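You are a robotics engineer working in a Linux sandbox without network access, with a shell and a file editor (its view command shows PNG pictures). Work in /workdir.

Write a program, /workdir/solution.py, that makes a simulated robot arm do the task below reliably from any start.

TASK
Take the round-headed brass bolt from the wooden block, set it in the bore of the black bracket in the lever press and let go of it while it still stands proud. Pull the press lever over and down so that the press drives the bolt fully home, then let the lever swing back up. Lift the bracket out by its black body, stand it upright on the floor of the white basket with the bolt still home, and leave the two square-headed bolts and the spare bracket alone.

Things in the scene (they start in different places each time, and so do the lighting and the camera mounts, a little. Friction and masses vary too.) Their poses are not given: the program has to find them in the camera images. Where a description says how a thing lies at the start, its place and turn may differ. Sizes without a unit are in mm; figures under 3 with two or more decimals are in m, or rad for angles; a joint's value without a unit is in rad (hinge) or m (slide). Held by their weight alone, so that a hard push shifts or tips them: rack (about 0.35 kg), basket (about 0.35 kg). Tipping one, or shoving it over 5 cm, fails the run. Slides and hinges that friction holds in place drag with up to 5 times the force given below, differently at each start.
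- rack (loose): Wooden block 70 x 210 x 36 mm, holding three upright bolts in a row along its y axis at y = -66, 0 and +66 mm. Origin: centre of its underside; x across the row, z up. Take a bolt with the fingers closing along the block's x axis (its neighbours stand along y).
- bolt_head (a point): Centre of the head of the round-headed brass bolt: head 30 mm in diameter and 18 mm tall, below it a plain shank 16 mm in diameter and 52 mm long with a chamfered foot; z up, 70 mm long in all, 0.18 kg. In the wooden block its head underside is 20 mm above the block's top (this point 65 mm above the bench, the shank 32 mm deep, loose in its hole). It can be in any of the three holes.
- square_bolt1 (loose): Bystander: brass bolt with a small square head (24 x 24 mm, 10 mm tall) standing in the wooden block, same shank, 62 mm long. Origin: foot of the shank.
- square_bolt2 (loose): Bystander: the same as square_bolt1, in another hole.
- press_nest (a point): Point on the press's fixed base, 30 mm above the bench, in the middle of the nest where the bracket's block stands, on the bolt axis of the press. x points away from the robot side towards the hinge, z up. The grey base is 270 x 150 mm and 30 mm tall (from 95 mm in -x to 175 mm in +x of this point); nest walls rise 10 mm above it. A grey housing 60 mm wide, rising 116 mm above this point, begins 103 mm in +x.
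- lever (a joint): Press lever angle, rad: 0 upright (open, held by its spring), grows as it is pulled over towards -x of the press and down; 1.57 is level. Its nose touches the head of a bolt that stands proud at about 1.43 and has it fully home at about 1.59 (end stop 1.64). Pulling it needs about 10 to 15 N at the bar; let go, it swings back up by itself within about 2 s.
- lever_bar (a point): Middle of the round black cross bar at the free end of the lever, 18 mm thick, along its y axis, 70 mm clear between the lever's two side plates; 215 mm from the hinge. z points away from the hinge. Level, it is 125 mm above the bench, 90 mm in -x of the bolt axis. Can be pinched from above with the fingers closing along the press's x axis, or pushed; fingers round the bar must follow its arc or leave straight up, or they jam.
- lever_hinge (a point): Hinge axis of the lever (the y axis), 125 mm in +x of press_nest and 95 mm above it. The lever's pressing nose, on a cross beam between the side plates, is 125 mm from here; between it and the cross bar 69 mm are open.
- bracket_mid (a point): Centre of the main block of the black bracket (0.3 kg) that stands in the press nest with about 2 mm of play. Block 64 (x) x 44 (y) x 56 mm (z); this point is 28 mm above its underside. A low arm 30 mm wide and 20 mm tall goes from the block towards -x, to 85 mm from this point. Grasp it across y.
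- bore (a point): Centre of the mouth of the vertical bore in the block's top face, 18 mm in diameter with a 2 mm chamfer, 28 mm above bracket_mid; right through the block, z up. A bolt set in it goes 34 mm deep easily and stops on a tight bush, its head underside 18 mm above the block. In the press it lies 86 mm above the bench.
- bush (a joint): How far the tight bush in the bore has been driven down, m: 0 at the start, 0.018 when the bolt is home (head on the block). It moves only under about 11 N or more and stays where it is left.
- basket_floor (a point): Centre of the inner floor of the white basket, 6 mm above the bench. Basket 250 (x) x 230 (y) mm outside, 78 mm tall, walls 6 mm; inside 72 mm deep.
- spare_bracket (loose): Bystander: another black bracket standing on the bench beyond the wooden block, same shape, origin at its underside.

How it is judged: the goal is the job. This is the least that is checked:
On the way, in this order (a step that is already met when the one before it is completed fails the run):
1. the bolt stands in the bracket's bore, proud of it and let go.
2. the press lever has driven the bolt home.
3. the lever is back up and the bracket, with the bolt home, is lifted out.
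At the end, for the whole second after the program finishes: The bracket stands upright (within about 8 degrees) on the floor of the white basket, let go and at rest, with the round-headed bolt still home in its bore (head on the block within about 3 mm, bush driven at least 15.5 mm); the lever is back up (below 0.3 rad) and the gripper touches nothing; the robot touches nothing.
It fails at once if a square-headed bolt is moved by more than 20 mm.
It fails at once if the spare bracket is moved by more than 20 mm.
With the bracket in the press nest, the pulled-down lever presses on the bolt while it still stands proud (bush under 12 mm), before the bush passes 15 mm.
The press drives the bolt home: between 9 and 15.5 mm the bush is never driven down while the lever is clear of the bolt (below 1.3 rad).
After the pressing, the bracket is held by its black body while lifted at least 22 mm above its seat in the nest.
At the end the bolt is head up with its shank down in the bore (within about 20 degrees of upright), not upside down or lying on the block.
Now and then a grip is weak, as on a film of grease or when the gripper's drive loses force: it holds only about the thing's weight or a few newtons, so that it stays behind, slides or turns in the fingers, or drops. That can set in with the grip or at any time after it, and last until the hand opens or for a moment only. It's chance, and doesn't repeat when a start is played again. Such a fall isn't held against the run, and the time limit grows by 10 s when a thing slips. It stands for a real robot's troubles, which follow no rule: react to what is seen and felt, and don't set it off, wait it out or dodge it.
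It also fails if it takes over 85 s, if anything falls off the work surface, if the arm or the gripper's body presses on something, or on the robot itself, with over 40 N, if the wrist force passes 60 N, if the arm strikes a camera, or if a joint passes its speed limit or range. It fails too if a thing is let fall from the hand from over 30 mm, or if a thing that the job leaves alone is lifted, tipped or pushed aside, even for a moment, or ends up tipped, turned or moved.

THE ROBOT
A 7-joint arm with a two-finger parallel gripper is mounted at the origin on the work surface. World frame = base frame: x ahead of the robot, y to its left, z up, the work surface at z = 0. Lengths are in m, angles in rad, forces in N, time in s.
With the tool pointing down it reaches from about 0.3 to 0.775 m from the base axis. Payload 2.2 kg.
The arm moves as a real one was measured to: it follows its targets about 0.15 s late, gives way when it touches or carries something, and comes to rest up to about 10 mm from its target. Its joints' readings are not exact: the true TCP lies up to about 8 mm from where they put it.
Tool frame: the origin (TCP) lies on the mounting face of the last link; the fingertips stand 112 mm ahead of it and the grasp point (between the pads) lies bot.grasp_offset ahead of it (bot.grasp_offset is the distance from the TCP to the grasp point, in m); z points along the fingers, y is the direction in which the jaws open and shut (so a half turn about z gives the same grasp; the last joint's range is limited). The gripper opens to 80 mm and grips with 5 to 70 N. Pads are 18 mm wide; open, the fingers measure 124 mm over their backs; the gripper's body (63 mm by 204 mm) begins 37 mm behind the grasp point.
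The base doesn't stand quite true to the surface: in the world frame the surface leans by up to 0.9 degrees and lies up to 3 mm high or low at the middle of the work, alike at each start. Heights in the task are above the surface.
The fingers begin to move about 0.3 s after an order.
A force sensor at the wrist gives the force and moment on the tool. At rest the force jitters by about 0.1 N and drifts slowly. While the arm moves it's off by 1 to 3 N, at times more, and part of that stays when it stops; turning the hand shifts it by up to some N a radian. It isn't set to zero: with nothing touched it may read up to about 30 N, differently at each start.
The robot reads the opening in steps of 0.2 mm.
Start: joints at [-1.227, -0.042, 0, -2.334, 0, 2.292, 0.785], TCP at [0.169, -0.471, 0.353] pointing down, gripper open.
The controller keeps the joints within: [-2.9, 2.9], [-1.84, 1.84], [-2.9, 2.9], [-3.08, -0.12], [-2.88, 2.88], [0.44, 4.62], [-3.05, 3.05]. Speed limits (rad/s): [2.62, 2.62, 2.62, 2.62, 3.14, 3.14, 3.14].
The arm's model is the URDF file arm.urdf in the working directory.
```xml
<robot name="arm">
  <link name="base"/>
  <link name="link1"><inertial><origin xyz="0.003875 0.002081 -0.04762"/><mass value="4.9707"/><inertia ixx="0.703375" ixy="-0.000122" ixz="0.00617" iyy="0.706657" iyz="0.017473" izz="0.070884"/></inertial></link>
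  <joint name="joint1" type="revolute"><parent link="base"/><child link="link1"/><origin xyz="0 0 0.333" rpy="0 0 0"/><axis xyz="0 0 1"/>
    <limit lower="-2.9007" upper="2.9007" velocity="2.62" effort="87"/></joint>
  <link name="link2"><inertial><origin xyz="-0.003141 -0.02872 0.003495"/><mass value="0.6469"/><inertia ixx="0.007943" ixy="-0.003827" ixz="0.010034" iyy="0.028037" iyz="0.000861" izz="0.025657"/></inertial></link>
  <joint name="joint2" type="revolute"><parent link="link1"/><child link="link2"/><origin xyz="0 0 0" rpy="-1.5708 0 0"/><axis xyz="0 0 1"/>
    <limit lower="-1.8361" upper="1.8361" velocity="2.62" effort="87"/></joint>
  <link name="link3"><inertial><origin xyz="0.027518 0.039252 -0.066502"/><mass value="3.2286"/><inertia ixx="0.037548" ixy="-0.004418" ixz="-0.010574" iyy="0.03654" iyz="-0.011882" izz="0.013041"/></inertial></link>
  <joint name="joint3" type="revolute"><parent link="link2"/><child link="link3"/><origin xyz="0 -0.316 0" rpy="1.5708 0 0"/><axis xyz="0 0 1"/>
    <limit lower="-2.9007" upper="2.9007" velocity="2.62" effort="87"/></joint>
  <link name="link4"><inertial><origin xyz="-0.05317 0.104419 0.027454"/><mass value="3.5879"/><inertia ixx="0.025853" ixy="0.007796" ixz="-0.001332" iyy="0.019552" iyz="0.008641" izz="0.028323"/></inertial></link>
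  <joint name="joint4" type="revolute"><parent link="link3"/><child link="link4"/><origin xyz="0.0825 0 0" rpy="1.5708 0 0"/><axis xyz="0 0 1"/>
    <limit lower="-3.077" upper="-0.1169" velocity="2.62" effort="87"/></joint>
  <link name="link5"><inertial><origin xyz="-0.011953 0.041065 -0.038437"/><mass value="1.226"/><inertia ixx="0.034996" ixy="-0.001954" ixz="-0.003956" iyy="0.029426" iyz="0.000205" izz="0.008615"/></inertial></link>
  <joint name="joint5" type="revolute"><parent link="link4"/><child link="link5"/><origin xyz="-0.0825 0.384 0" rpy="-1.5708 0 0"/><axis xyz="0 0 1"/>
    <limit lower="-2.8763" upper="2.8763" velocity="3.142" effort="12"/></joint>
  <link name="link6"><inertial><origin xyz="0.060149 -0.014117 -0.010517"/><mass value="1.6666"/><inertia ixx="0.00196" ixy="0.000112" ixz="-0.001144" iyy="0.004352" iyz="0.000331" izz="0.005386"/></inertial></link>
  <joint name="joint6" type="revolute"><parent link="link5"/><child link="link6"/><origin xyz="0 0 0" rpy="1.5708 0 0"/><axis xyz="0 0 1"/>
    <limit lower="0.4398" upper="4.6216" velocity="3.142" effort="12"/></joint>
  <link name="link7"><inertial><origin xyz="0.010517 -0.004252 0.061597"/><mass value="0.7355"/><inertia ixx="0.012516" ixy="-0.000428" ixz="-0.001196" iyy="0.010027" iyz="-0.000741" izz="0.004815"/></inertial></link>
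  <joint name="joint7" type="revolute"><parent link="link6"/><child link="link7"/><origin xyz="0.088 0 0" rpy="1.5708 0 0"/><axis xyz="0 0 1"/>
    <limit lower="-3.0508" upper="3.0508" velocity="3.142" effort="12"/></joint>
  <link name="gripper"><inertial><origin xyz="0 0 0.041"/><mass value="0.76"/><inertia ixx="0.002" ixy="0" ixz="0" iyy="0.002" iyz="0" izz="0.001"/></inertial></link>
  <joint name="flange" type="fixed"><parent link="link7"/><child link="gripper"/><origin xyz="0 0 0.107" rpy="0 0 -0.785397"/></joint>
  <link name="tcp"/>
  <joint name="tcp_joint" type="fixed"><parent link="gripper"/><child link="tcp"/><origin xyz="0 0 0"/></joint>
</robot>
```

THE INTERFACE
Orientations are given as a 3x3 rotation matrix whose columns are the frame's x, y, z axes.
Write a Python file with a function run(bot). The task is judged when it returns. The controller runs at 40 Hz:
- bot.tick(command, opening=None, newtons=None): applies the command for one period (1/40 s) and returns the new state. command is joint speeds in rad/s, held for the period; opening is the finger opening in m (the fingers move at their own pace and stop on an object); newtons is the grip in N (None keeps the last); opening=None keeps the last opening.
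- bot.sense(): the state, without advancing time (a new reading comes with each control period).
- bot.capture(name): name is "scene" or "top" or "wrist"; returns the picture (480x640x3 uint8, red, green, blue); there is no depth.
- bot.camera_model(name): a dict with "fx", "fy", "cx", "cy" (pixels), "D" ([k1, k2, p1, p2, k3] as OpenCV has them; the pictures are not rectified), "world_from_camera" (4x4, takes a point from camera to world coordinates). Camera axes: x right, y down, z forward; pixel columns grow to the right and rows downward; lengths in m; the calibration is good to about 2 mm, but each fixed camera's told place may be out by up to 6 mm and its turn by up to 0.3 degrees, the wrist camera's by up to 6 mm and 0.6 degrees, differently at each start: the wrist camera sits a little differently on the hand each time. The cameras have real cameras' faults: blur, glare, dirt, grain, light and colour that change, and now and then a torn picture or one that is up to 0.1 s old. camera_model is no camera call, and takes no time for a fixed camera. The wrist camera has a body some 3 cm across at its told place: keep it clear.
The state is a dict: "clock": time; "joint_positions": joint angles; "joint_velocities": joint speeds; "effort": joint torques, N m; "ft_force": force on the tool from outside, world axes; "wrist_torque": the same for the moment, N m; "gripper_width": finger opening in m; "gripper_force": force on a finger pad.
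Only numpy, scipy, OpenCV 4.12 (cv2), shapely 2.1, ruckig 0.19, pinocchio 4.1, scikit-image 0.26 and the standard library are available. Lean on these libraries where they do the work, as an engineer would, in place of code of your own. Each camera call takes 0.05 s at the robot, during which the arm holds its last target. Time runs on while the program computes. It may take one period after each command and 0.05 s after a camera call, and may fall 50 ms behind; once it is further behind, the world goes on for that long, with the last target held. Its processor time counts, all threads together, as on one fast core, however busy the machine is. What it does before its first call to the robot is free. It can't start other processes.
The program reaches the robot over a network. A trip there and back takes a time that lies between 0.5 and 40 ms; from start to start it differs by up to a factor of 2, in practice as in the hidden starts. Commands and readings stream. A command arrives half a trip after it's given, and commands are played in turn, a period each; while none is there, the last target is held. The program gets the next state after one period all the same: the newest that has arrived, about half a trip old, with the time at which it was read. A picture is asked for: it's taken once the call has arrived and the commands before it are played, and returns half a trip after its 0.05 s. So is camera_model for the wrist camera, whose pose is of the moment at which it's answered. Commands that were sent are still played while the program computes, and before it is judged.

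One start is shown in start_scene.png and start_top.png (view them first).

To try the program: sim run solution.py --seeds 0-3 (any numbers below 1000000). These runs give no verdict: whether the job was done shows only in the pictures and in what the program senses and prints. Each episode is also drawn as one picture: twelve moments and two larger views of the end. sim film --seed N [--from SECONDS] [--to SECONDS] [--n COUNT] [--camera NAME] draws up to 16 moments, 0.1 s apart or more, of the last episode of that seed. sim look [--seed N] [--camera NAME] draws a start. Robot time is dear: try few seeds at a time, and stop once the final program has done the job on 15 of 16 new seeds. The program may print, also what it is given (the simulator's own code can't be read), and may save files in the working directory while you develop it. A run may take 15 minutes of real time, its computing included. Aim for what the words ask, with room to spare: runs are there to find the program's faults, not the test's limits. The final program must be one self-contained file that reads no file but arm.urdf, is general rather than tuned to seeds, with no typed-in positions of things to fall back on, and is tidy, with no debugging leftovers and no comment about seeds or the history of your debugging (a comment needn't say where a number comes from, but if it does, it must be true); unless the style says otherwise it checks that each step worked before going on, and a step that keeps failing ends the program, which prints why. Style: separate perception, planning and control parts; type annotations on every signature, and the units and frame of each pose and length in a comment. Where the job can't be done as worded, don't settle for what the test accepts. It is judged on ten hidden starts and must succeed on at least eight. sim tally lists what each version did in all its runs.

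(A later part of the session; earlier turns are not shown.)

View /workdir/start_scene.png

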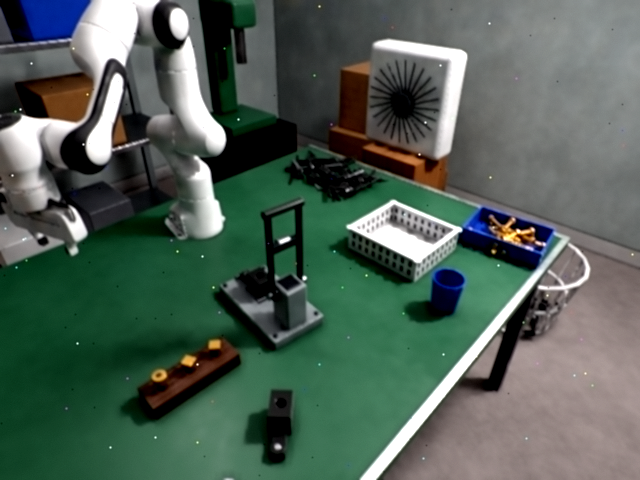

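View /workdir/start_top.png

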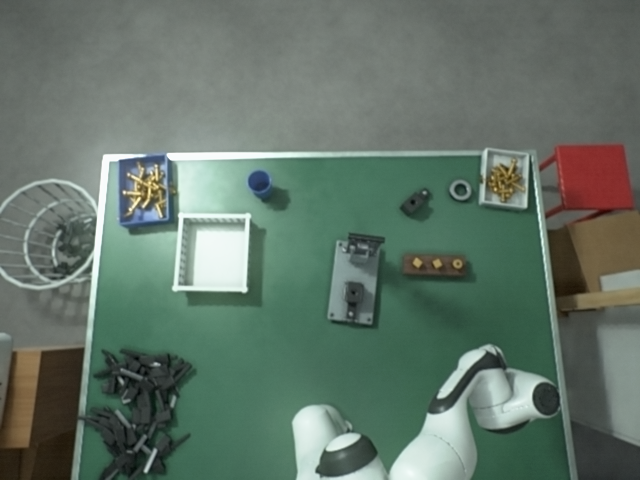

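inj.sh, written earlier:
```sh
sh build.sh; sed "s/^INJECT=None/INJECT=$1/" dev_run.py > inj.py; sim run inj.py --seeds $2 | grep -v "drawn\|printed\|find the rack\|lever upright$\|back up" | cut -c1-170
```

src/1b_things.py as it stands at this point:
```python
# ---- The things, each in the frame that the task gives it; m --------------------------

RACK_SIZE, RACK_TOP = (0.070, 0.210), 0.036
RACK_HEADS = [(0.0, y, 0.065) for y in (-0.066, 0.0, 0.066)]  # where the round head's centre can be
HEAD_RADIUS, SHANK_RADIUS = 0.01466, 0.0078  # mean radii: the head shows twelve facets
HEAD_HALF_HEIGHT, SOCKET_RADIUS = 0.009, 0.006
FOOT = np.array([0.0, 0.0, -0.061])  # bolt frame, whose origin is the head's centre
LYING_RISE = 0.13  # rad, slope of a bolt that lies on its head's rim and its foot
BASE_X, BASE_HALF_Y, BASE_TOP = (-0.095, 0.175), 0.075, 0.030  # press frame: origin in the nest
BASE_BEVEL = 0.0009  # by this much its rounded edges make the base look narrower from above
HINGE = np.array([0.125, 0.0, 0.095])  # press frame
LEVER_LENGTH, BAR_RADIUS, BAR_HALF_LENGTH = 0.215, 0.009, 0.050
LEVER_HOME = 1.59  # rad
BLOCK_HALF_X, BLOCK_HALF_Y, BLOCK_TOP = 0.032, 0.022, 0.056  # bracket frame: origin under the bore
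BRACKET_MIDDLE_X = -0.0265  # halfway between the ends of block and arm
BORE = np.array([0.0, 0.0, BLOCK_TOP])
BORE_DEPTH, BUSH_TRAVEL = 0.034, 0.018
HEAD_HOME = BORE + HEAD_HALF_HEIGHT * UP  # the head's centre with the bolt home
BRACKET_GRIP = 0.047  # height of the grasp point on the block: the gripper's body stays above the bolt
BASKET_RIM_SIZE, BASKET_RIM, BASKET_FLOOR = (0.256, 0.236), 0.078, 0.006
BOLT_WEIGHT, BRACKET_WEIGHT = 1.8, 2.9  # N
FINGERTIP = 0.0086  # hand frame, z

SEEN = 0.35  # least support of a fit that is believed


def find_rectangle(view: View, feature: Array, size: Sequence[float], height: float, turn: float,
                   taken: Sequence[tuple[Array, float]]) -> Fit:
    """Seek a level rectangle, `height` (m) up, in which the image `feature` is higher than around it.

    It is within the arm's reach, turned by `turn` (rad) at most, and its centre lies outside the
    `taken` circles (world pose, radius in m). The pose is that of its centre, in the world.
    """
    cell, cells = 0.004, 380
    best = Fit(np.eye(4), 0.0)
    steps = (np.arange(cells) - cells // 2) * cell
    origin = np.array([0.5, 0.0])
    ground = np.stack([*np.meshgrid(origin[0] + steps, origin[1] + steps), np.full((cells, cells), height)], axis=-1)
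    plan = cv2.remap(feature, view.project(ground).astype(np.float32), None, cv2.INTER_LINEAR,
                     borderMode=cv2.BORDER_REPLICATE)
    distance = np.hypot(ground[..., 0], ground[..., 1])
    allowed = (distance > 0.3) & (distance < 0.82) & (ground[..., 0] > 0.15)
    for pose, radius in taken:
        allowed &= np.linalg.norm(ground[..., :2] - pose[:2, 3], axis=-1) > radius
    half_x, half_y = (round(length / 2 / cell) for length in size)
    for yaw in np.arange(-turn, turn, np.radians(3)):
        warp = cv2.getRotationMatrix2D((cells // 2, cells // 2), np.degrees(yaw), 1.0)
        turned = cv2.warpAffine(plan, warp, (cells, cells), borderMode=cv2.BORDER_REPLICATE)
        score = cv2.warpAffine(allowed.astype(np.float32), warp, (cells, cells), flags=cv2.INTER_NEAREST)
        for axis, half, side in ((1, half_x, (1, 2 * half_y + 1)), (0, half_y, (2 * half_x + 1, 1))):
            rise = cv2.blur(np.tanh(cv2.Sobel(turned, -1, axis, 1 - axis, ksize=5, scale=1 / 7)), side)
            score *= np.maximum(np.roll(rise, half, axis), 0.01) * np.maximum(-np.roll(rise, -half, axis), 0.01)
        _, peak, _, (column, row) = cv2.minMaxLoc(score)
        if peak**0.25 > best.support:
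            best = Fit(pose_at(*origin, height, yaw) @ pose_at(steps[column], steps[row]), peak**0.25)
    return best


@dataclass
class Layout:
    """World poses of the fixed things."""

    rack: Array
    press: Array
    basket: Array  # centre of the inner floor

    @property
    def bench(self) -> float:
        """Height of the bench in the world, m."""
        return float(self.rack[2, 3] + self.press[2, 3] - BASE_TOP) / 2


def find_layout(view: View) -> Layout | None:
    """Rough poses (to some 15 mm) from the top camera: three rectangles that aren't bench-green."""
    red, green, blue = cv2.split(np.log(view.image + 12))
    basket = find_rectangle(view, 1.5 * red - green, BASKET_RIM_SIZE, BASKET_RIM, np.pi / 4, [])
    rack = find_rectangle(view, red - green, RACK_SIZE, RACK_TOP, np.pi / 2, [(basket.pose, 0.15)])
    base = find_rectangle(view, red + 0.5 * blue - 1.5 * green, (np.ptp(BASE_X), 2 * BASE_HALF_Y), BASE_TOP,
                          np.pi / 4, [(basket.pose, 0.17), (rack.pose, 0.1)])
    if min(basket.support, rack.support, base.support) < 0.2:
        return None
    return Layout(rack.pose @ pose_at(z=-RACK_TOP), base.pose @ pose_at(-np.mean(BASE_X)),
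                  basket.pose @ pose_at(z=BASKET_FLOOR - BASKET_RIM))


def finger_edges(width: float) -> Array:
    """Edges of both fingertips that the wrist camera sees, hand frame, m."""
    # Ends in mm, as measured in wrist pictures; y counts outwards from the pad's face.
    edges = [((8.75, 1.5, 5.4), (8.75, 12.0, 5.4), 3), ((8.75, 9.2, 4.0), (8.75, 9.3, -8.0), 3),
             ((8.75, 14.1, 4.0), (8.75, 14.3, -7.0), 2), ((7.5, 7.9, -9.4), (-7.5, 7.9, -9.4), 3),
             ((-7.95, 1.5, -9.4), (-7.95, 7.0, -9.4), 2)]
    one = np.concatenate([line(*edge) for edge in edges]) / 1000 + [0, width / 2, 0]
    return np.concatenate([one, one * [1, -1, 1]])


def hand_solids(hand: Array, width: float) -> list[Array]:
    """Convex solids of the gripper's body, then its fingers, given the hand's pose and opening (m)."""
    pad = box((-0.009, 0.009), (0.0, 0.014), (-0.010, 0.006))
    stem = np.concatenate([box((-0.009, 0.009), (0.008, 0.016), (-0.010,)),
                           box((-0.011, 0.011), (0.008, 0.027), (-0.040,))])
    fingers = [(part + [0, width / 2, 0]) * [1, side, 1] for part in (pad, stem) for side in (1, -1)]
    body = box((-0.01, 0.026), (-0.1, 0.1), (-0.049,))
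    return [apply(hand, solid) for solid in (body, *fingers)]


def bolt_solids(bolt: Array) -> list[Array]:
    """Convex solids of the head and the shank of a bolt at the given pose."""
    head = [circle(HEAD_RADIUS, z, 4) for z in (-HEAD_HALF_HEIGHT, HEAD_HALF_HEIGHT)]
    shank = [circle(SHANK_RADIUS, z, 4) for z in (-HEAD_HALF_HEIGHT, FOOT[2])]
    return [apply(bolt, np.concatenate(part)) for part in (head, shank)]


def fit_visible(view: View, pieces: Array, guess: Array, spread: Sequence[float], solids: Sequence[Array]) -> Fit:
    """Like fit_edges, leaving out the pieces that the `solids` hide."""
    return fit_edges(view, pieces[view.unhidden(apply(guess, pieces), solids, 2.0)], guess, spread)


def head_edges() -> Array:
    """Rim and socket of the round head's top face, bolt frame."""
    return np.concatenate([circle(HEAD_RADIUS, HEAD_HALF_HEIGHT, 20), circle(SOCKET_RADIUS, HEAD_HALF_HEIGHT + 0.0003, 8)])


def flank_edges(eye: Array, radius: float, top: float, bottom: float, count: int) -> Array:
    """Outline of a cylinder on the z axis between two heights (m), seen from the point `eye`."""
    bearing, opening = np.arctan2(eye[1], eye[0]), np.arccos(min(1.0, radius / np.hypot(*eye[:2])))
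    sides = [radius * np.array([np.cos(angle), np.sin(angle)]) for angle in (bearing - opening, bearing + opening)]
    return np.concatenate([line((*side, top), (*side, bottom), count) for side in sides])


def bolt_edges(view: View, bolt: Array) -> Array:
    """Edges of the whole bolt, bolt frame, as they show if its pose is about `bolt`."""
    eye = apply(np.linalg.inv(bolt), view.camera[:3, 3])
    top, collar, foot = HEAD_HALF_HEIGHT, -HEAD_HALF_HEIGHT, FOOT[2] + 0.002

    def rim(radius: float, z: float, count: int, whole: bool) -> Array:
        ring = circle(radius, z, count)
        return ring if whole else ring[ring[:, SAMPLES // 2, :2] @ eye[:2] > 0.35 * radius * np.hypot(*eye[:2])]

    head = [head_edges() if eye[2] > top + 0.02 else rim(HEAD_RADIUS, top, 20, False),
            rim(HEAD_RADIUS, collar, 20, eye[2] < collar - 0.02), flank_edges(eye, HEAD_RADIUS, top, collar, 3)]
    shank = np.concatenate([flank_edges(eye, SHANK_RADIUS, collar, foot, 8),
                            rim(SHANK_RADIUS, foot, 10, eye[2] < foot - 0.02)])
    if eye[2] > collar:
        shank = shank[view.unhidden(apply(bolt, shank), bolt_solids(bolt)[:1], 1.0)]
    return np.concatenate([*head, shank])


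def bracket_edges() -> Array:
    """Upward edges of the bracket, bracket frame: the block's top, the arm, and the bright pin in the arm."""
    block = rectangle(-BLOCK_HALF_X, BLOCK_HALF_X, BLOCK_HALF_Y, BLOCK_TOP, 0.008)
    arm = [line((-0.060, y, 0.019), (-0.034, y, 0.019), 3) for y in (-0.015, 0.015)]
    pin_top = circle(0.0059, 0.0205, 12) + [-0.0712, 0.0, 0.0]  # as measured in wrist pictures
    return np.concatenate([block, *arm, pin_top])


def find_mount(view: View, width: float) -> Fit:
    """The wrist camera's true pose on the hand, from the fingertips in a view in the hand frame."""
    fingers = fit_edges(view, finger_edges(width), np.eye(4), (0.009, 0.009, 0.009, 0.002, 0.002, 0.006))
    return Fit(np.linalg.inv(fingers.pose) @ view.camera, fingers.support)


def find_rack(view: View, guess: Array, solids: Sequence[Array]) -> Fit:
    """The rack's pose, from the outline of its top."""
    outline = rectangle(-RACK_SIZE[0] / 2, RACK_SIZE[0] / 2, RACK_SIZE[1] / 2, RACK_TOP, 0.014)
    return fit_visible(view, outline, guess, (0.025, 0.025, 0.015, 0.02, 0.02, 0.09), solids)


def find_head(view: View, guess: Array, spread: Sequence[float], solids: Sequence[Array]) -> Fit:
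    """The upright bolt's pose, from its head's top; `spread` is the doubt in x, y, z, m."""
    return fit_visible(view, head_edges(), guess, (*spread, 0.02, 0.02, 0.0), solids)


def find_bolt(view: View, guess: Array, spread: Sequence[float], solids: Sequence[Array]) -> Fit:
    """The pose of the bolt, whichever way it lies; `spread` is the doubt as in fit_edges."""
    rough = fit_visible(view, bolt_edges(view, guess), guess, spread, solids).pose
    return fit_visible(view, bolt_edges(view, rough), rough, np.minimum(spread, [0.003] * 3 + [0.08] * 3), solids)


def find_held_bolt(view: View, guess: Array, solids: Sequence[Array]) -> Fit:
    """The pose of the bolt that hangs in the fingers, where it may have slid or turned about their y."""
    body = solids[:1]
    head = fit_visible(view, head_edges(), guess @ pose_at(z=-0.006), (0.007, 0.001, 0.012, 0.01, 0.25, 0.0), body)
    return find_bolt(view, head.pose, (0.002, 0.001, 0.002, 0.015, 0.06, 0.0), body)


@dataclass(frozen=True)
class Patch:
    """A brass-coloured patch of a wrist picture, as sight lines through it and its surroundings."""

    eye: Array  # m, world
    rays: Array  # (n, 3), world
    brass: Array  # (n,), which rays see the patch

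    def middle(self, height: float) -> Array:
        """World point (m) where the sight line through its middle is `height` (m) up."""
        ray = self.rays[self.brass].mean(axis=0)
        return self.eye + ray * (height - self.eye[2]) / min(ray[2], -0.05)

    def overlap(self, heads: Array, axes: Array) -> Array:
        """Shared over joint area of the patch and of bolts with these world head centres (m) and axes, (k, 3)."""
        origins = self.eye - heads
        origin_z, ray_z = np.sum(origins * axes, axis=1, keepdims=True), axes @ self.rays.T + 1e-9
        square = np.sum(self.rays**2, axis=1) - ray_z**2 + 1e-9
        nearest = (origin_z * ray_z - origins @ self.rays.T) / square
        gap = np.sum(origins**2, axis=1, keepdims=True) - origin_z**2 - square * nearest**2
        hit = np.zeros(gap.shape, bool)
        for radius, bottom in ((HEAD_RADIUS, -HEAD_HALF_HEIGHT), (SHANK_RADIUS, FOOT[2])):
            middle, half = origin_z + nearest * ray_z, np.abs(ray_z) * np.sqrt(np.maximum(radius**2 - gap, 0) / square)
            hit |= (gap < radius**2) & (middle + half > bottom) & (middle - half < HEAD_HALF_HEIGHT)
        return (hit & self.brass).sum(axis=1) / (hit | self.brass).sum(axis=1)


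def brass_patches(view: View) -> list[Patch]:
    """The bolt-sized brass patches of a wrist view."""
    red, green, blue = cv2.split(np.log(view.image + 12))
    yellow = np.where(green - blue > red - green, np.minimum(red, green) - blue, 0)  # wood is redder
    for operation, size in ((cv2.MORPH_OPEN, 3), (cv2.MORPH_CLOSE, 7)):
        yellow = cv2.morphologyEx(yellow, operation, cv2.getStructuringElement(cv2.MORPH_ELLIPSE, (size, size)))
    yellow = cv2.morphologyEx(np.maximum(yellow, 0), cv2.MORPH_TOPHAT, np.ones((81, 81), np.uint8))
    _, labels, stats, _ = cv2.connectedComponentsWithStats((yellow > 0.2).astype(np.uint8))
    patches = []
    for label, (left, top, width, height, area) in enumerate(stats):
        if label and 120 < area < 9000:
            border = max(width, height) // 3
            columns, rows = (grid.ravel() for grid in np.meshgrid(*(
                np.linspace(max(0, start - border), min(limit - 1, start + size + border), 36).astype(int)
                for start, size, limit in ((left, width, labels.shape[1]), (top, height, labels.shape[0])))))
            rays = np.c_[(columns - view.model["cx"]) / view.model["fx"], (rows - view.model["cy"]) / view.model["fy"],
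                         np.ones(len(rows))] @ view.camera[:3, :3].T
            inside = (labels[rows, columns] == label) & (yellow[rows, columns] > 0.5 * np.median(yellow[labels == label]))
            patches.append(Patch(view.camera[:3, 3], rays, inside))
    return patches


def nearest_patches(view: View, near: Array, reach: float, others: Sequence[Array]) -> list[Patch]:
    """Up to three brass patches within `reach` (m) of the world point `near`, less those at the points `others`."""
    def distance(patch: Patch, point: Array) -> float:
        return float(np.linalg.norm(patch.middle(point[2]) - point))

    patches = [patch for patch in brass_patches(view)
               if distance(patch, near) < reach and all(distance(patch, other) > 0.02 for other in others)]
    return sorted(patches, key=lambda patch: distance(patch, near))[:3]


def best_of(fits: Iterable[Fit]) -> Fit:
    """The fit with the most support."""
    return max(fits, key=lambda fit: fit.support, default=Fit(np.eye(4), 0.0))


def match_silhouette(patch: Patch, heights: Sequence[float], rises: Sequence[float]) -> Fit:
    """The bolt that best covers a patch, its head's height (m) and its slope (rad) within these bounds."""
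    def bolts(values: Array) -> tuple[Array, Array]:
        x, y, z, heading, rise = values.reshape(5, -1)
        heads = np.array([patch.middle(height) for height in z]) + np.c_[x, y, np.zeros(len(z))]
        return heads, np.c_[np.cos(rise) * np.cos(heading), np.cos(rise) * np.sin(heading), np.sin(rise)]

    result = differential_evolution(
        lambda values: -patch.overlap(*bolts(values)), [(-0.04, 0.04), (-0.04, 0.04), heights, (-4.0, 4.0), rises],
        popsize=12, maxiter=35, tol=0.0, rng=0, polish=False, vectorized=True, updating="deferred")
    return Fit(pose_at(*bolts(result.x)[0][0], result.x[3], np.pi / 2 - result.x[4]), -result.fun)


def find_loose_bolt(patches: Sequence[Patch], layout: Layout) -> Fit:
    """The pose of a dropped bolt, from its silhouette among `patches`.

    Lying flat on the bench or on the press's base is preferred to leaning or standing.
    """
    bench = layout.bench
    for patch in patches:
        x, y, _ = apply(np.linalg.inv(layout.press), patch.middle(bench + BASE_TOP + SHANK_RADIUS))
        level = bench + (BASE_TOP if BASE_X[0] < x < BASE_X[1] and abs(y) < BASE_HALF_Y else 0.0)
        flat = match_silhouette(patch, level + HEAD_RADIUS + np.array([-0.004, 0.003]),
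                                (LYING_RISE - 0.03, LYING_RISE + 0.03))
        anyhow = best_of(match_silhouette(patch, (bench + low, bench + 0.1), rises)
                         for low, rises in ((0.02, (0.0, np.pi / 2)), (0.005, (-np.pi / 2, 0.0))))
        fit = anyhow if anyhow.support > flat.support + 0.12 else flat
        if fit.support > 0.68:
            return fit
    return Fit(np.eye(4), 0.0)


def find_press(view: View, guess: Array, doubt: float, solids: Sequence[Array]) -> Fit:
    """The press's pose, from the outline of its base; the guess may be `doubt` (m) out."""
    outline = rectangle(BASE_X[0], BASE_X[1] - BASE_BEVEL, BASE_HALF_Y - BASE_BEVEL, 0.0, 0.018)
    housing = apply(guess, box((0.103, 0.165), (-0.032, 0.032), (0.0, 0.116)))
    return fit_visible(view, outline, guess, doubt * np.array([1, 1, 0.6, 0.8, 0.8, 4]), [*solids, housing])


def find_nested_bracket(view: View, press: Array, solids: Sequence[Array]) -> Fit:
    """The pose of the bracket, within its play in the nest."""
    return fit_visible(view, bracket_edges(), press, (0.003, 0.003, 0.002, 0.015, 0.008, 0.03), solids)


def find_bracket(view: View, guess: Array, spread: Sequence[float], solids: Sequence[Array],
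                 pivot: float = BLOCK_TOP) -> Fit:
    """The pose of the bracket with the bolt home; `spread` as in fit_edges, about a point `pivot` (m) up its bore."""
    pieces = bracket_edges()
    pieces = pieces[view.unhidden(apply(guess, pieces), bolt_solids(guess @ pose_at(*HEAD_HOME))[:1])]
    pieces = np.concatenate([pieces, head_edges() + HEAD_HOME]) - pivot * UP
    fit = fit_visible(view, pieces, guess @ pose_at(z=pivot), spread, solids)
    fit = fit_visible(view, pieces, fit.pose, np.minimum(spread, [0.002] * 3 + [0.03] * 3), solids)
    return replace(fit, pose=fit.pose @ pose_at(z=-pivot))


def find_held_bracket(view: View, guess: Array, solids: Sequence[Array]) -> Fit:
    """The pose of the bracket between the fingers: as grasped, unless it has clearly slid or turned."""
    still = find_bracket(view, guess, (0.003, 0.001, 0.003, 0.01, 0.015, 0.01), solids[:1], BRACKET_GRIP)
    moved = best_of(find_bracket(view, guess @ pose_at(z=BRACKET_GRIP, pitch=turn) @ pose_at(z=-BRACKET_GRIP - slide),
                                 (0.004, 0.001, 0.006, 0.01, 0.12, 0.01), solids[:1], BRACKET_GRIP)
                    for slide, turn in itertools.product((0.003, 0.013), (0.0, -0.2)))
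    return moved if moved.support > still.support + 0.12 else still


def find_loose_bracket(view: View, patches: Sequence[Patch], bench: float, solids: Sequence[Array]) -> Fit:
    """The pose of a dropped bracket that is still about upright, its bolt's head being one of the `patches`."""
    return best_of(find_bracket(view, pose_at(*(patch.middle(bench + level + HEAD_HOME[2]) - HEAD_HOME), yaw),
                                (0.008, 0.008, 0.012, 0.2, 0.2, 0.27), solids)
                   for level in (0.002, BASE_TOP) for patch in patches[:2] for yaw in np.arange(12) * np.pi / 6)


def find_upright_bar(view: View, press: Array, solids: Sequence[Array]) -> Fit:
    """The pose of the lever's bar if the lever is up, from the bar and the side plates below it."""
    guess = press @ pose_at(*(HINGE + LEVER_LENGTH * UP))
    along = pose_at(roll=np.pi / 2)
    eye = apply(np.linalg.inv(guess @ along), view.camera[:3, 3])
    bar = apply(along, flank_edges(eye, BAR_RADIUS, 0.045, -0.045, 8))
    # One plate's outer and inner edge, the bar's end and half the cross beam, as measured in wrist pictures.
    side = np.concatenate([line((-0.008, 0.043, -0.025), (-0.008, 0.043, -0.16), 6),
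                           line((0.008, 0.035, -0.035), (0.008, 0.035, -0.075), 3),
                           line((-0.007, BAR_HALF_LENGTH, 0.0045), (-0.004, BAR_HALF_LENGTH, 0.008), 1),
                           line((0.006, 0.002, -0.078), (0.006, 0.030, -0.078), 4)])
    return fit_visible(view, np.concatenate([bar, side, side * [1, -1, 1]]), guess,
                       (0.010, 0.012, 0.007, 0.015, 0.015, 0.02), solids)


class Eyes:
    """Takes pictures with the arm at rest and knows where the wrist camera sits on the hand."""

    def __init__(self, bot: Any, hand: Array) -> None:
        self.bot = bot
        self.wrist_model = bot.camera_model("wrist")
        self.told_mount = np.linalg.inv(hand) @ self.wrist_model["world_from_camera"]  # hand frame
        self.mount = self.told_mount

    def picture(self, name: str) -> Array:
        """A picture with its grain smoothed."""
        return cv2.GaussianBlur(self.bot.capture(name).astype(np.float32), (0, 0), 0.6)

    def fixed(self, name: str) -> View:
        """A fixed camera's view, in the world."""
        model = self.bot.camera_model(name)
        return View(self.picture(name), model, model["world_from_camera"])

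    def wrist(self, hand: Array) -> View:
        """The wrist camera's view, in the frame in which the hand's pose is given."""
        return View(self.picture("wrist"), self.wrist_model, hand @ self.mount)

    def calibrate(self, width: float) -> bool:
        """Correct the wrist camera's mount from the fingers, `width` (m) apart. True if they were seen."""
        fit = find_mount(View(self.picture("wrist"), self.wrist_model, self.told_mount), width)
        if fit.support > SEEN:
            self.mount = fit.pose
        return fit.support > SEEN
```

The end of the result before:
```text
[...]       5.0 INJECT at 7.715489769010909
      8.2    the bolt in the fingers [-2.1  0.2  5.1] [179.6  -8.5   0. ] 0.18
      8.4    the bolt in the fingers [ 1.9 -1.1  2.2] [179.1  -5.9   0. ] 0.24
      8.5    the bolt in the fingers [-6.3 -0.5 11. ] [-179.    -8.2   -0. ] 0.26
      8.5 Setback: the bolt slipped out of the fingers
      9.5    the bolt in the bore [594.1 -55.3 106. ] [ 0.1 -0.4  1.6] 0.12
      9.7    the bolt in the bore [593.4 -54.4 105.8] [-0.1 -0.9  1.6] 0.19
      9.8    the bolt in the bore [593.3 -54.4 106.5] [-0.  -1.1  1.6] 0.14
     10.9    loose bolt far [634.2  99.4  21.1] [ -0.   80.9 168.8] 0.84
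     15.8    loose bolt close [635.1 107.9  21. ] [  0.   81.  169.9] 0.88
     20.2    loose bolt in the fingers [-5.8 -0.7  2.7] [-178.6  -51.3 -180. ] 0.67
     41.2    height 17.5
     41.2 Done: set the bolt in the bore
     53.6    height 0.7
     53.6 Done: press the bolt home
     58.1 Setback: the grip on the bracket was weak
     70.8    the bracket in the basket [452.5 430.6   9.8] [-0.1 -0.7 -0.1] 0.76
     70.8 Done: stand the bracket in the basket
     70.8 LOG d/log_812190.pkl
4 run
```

```bash
cd /workdir; sim film --seed 24 --from 14 --to 37 --n 16; python - <<'E'
s=open('src/1b_things.py').read()
a=s.index("def match_silhouette"); b=s.index("def find_press")
s=s[:a]+'''def match_silhouette(patch: Patch, level: float, rises: Sequence[float]) -> Fit:
    """The bolt that best covers a patch, resting on a surface at `level` (m), its slope (rad) between the `rises`."""
    def bolts(values: Array) -> tuple[Array, Array]:
        x, y, z, heading, rise = values.reshape(5, -1)
        on_foot = -FOOT[2] * np.sin(rise) + SHANK_RADIUS * np.cos(rise)
        on_head = HEAD_HALF_HEIGHT * np.abs(np.sin(rise)) + HEAD_RADIUS * np.cos(rise)
        heads = np.array([patch.middle(height) for height in level + z + np.maximum(on_foot, on_head)])
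        return (heads + np.c_[x, y, np.zeros(len(z))],
                np.c_[np.cos(rise) * np.cos(heading), np.cos(rise) * np.sin(heading), np.sin(rise)])

    result = differential_evolution(
        lambda values: -patch.overlap(*bolts(values)), [(-0.04, 0.04)] * 2 + [(-0.004, 0.002), (-4.0, 4.0), rises],
        popsize=12, maxiter=35, tol=0.0, rng=0, polish=False, vectorized=True, updating="deferred")
    return Fit(pose_at(*bolts(result.x)[0][0], result.x[3], np.pi / 2 - result.x[4]), -result.fun)


def find_loose_bolt(patches: Sequence[Patch], layout: Layout) -> Fit:
    """The pose of a dropped bolt, from its silhouette among `patches`; lying flat is the likeliest."""
    bench = layout.bench
    for patch in patches:
        x, y, _ = apply(np.linalg.inv(layout.press), patch.middle(bench + BASE_TOP + SHANK_RADIUS))
        level = bench + (BASE_TOP if BASE_X[0] < x < BASE_X[1] and abs(y) < BASE_HALF_Y else 0.0)
        flat = match_silhouette(patch, level, (LYING_RISE - 0.03, LYING_RISE + 0.03))
        sloping = best_of(match_silhouette(patch, rest, rises)
                          for rest in {bench, level} for rises in ((LYING_RISE, np.pi / 2), (-np.pi / 2, 0.0)))
        fit = sloping if sloping.support > flat.support + 0.1 else flat
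        if fit.support > 0.68:
            return fit
    return Fit(np.eye(4), 0.0)


'''+s[b:]
open('src/1b_things.py','w').write(s)
E
sh inj.sh "(50,1.0,3.0)" 22; sh inj.sh "(70,1.2,3.4)" 27-31
```

```text
picture: /workdir/pics/part_1_24.png
seed 22: ran (21.5 s, 1.3 s of it while the program computed)
  peaks (forces smoothed over 0.04 s; joint_speed as a share of its limit): {'wrist_N': 15.57, 'joint_speed': 0.67}
      5.0 INJECT at 7.480458195493102
      8.0 Setback: the bolt slipped out of the fingers
      9.0    the bolt in the bore [548.6  70.7 103.1] [-0.4  0.9  5.7] 0.22
      9.2    the bolt in the bore [547.3  70.5 103.4] [-0.1  0.2  5.7] 0.23
      9.4    the bolt in the bore [547.9  70.5 103.3] [-0.2  0.7  5.7] 0.18
     10.5    loose bolt far [542.   -5.7  54.1] [ 0.  42.3 83.1] 0.89
     14.7    loose bolt close [541.8  11.   24.8] [ 0.  81.3 78.2] 0.89
     17.5 Setback: the fingers met something on the way to the dropped bolt
     19.7    the bolt in the bore [552.   69.2 104.7] [-1.4  0.4  5.6] 0.15
     19.9    the bolt in the bore [552.   69.5 104.6] [-1.4  0.4  5.6] 0.14
     20.1    the bolt in the bore [551.2  68.7 105.9] [-1.2  0.2  5.6] 0.17
     20.1 Stopped: there is no free way to [0.5 0.1 0.3]
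     20.1 LOG d/log_577230.pkl
1 run
seed 27: ran (37.9 s, 0.86 s of it while the program computed)
  peaks (forces smoothed over 0.04 s; joint_speed as a share of its limit): {'wrist_N': 28.75, 'joint_speed': 0.58}
     13.9    height 13.1
     13.9 Done: set the bolt in the bore
     25.9    height -3.5
     25.9 Done: press the bolt home
     28.1 INJECT at 29.80795802989087
     36.4    the bracket in the basket [442.9 369.4  10.3] [ 0.8 -1.8 15.8] 0.70
     36.4 Done: stand the bracket in the basket
     36.4 LOG d/log_738606.pkl
seed 28: ran (44.68 s, 1.5 s of it while the program computed)
  peaks (forces smoothed over 0.04 s; joint_speed as a share of its limit): {'wrist_N': 30.93, 'joint_speed': 0.62}
      8.4    the bolt in the fingers [-0.1 -1.4 -1.7] [179.9   2.4   0. ] 0.33
      9.3    the bolt in the fingers [ 5.8  0.6 -5.1] [179.7 -21.    0. ] 0.20
      9.5    the bolt in the fingers [ 5.5  0.5 -5. ] [-179.5  -24.1    0. ] 0.21
      9.7    the bolt in the fingers [ 0.1 -1.3 -1.9] [179.7   2.7  -0. ] 0.37
     14.2    height 13.4
     14.2 Done: set the bolt in the bore
     26.1    height -4.0
     26.1 Done: press the bolt home
     28.2 INJECT at 31.64474150710752
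     30.7 Setback: the grip on the bracket was weak
     35.9    the bracket in the fingers [ 0.9 -0.6 43.5] [179.7   2.2 180. ] 0.40
     39.5    the bracket in the fingers [ 0.9  0.6 43.7] [-179.3    1.6  179.5] 0.35
     43.3    the bracket in the basket [574.8 374.5   9.4] [ 0.7  0.8 15.7] 0.73
     43.3 Done: stand the bracket in the basket
     43.3 LOG d/log_816936.pkl
seed 29: ran (45.98 s, 1.82 s of it while the program computed)
  peaks (forces smoothed over 0.04 s; joint_speed as a share of its limit): {'wrist_N': 30.94, 'joint_speed': 0.63}
     13.3    height 18.3
     13.3 Done: set the bolt in the bore
     25.7    height 0.8
     25.7 Done: press the bolt home
     27.9 INJECT at 29.598146389945757
     31.7 Setback: the bracket slipped out of the fingers
     44.5    the bracket in the basket [576.2 351.4   9.6] [ 0.  -0.4 -9.5] 0.74
     44.5 Done: stand the bracket in the basket
     44.5 LOG d/log_787970.pkl
seed 30: ran (40.49 s, 2.99 s of it while the program computed)
  peaks (forces smoothed over 0.04 s; joint_speed as a share of its limit): {'wrist_N': 37.53, 'joint_speed': 0.61}
     13.4    height 16.8
     13.4 Done: set the bolt in the bore
     25.3    height 0.4
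     25.3 Done: press the bolt home
     27.5 INJECT at 30.533352128929128
     32.8 Setback: the bracket slipped out of the fingers
     32.9    the bracket again [0. 0. 0.] [ 0. -0.  0.] 0.00
     34.4    the bracket [473.5 154.2  10.2] [  7.5 -12.9 148.6] 0.28
     36.3    the bracket [443.2 191.2  34. ] [ -11.4    2.7 -100.6] 0.30
     38.4    the bracket [438.7 156.6  33. ] [ -4.7 -13.4 179. ] 0.33
     38.4 Stopped: the bracket fell, and can't be found in a pose in which it can be taken
     38.4 LOG d/log_623081.pkl
seed 31: ran (46.72 s, 1.52 s of it while the program computed)
  peaks (forces smoothed over 0.04 s; joint_speed as a share of its limit): {'wrist_N': 29.62, 'joint_speed': 0.62}
     13.6    height 16.2
     13.6 Done: set the bolt in the bore
     26.0    height -1.7
     26.0 Done: press the bolt home
     28.1 INJECT at 30.634964459134917
     32.9 Setback: the bracket slipped out of the fingers
     38.4    the bracket in the fingers [ 2.8 -1.2 47.6] [ 178.8   -1.2 -179.7] 0.32
     41.3    the bracket in the fingers [ 1.9 -1.3 44.9] [-178.8    1.3 -179.1] 0.40
     45.3    the bracket in the basket [580.7 231.5   4.4] [ 0.5 -1.1  4.8] 0.66
     45.3 Done: stand the bracket in the basket
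     45.3 LOG d/log_730615.pkl
5 run
```

View /workdir/pics/part_1_24.png

```bash
cd /workdir; python - <<'E'
exec(open('dev.py').read())
ims=[]
def VV(d,n): p=d['pics'][n[4]]; return View(prep(p[1]),d['model'],KIN.pose(p[2]['joint_positions'])@n[5])
def add(name,key,E,k=0,roi=None):
    d=load(name); n=[n for n in d['notes'] if key in n[1]][k]; v=VV(d,n); P=[apply(n[2],E(v,n[2]))]
    c=draw(v,P,roi,S=1); ims.append(cv2.putText(draw(v,P,roi,S=min(6,480/c.shape[0],480/c.shape[1])),name+key,(3,14),0,.5,(0,255,255),1))
add('577230','far',bolt_edges,roi=(150,150,370,370)); add('577230','close',bolt_edges,roi=(150,150,400,400))
for k in (0,1,3): add('816936','bolt in the fingers',bolt_edges,k)
add('816936','in the bore',lambda v,T:head_edges(),1,(220,180,360,340))
add('738606','in the bore',lambda v,T:head_edges(),1,(220,180,360,340))
add('623081','the bracket',lambda v,T:bracket_edges(),-3,(130,100,430,400))
tile(ims,4)
for n in load('816936')['notes']+load('738606')['notes']: print('%.1f'%n[0],n[1],n[2][:3,3]*1000,np.degrees(pin.rpy.matrixToRpy(n[2][:3,:3])),'%.2f'%n[3])
E
```

View /workdir/m.png

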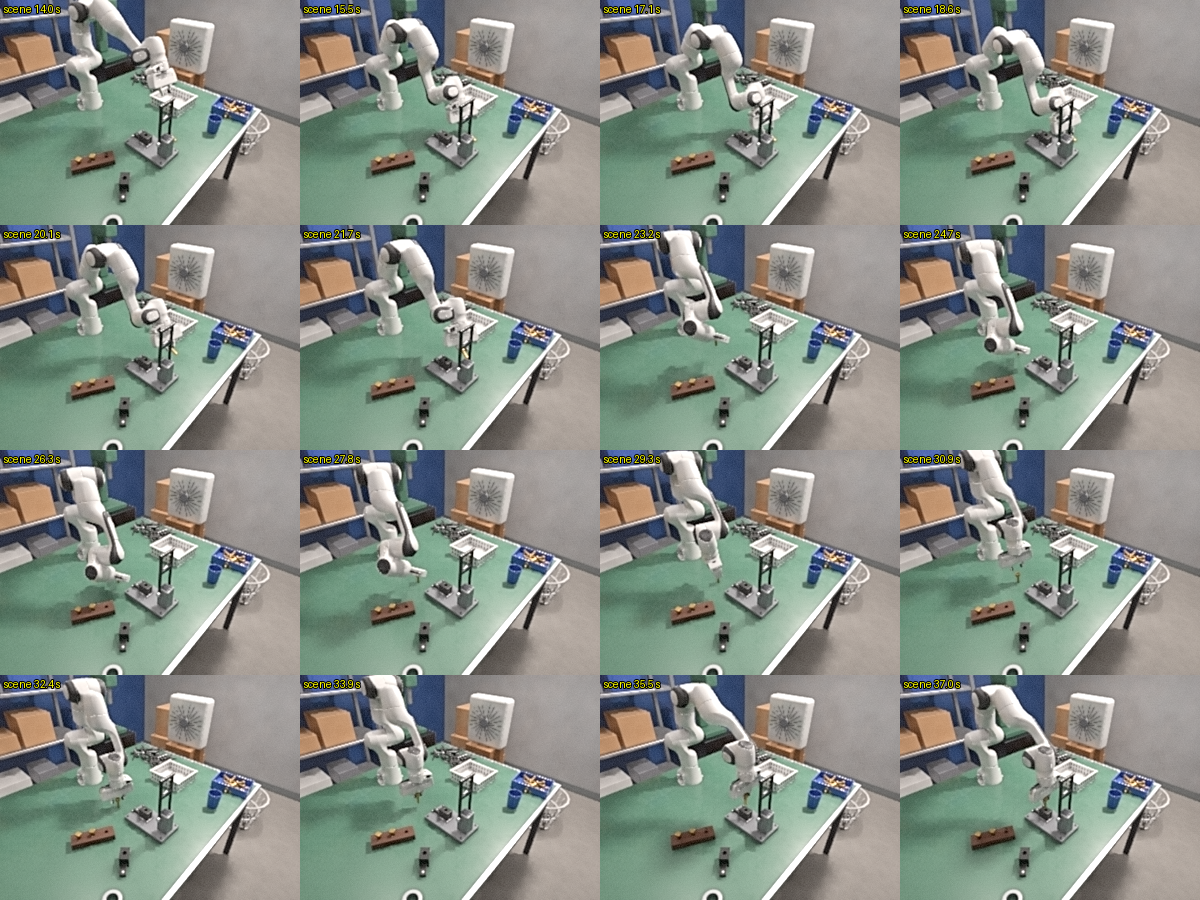

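```text
2.6 the rack [ 412.73 -250.53    8.79] [-0.62 -0.18 34.32] 0.64
2.7 the round head in the rack [ 413.85 -252.96   68.75] [-0.16 -0.41 34.33] 0.77
3.7 the round head [ 413.87 -252.73   69.84] [-0.68  0.01 34.32] 0.75
8.4 the bolt in the fingers [547.62  10.27 183.41] [ -0.    -2.36 168.43] 0.33
8.6 the bracket in the press [554.83  -0.5   33.87] [-0.15  0.83 -8.6 ] 0.52
9.3 the bolt in the fingers [550.63   2.35 165.8 ] [ -0.26  21.19 171.62] 0.20
9.5 the bolt in the fingers [551.38   2.26 165.84] [  0.49  24.39 171.61] 0.21
9.7 the bolt in the fingers [556.81  -0.34 162.94] [ -0.35  -2.25 171.62] 0.37
9.9 the bracket in the press [554.11   0.11  35.29] [-0.24  0.75 -8.36] 0.51
14.0 the bracket in the press [553.43  -0.07  34.9 ] [-0.01  0.84 -8.46] 0.56
14.2 the bolt in the bore [556.62  -1.68 113.28] [-0.2   0.81 -8.46] 0.72
15.7 the lever upright [674.74 -21.36 350.43] [-1.03  0.26 -9.1 ] 0.68
24.3 the lever upright [674.78 -21.47 350.56] [-1.12  0.24 -9.13] 0.65
25.9 the bracket in the press [553.52  -0.27  34.65] [-0.17  0.99 -8.6 ] 0.56
26.1 the bolt in the bore [556.69  -1.27  95.59] [-0.45  1.13 -8.6 ] 0.72
30.9 the bracket again [553.77  -3.    32.51] [-1.09  2.02 -9.38] 0.57
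32.4 the bracket [554.1   -2.5   33.37] [-0.54  1.49 -9.08] 0.59
35.9 the bracket in the fingers [555.85  -3.22  49.55] [-0.83 -1.31 -9.09] 0.40
39.5 the bracket in the fingers [574.43 376.93  58.29] [ 0.52 -1.09 15.53] 0.35
43.3 the bracket in the basket [574.76 374.5    9.42] [ 0.7   0.78 15.73] 0.73
2.2 the rack [ 606.45 -256.55    8.88] [ -1.07  -0.5  -18.74] 0.85
2.4 the round head in the rack [ 584.97 -317.6    75.04] [ -1.23  -0.17 -18.75] 0.59
3.5 the round head [ 581.31 -316.85   72.49] [ -1.14   0.22 -18.76] 0.71
8.5 the bolt in the fingers [575.51 111.42 181.85] [ -0.42  -0.49 177.83] 0.51
8.8 the bracket in the press [578.3  114.29  33.14] [-0.03  0.98 -2.66] 0.65
9.5 the bolt in the fingers [581.61 113.77 161.85] [ -0.6   -1.84 178.09] 0.52
9.7 the bracket in the press [578.07 114.03  33.98] [-0.05  0.86 -2.71] 0.64
13.7 the bracket in the press [576.67 114.15  34.71] [ 0.08  0.57 -2.67] 0.58
13.9 the bolt in the bore [578.5  113.24 112.82] [-0.01 -0.21 -2.67] 0.67
15.5 the lever upright [700.29 106.42 349.17] [-0.92  0.22 -2.48] 0.77
24.1 the lever upright [700.13 106.34 349.4 ] [-1.04  0.09 -2.5 ] 0.76
25.7 the bracket in the press [576.7  114.05  34.42] [-0.16  0.5  -2.79] 0.62
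25.9 the bolt in the bore [578.28 113.53  95.87] [-0.11  0.12 -2.79] 0.82
29.5 the bracket in the fingers [576.66 114.18  49.07] [-0.43 -0.47 -3.04] 0.43
32.7 the bracket in the fingers [441.02 370.11  43.1 ] [ 0.62 -3.78 15.3 ] 0.50
36.4 the bracket in the basket [442.89 369.38  10.26] [ 0.77 -1.78 15.82] 0.70
```

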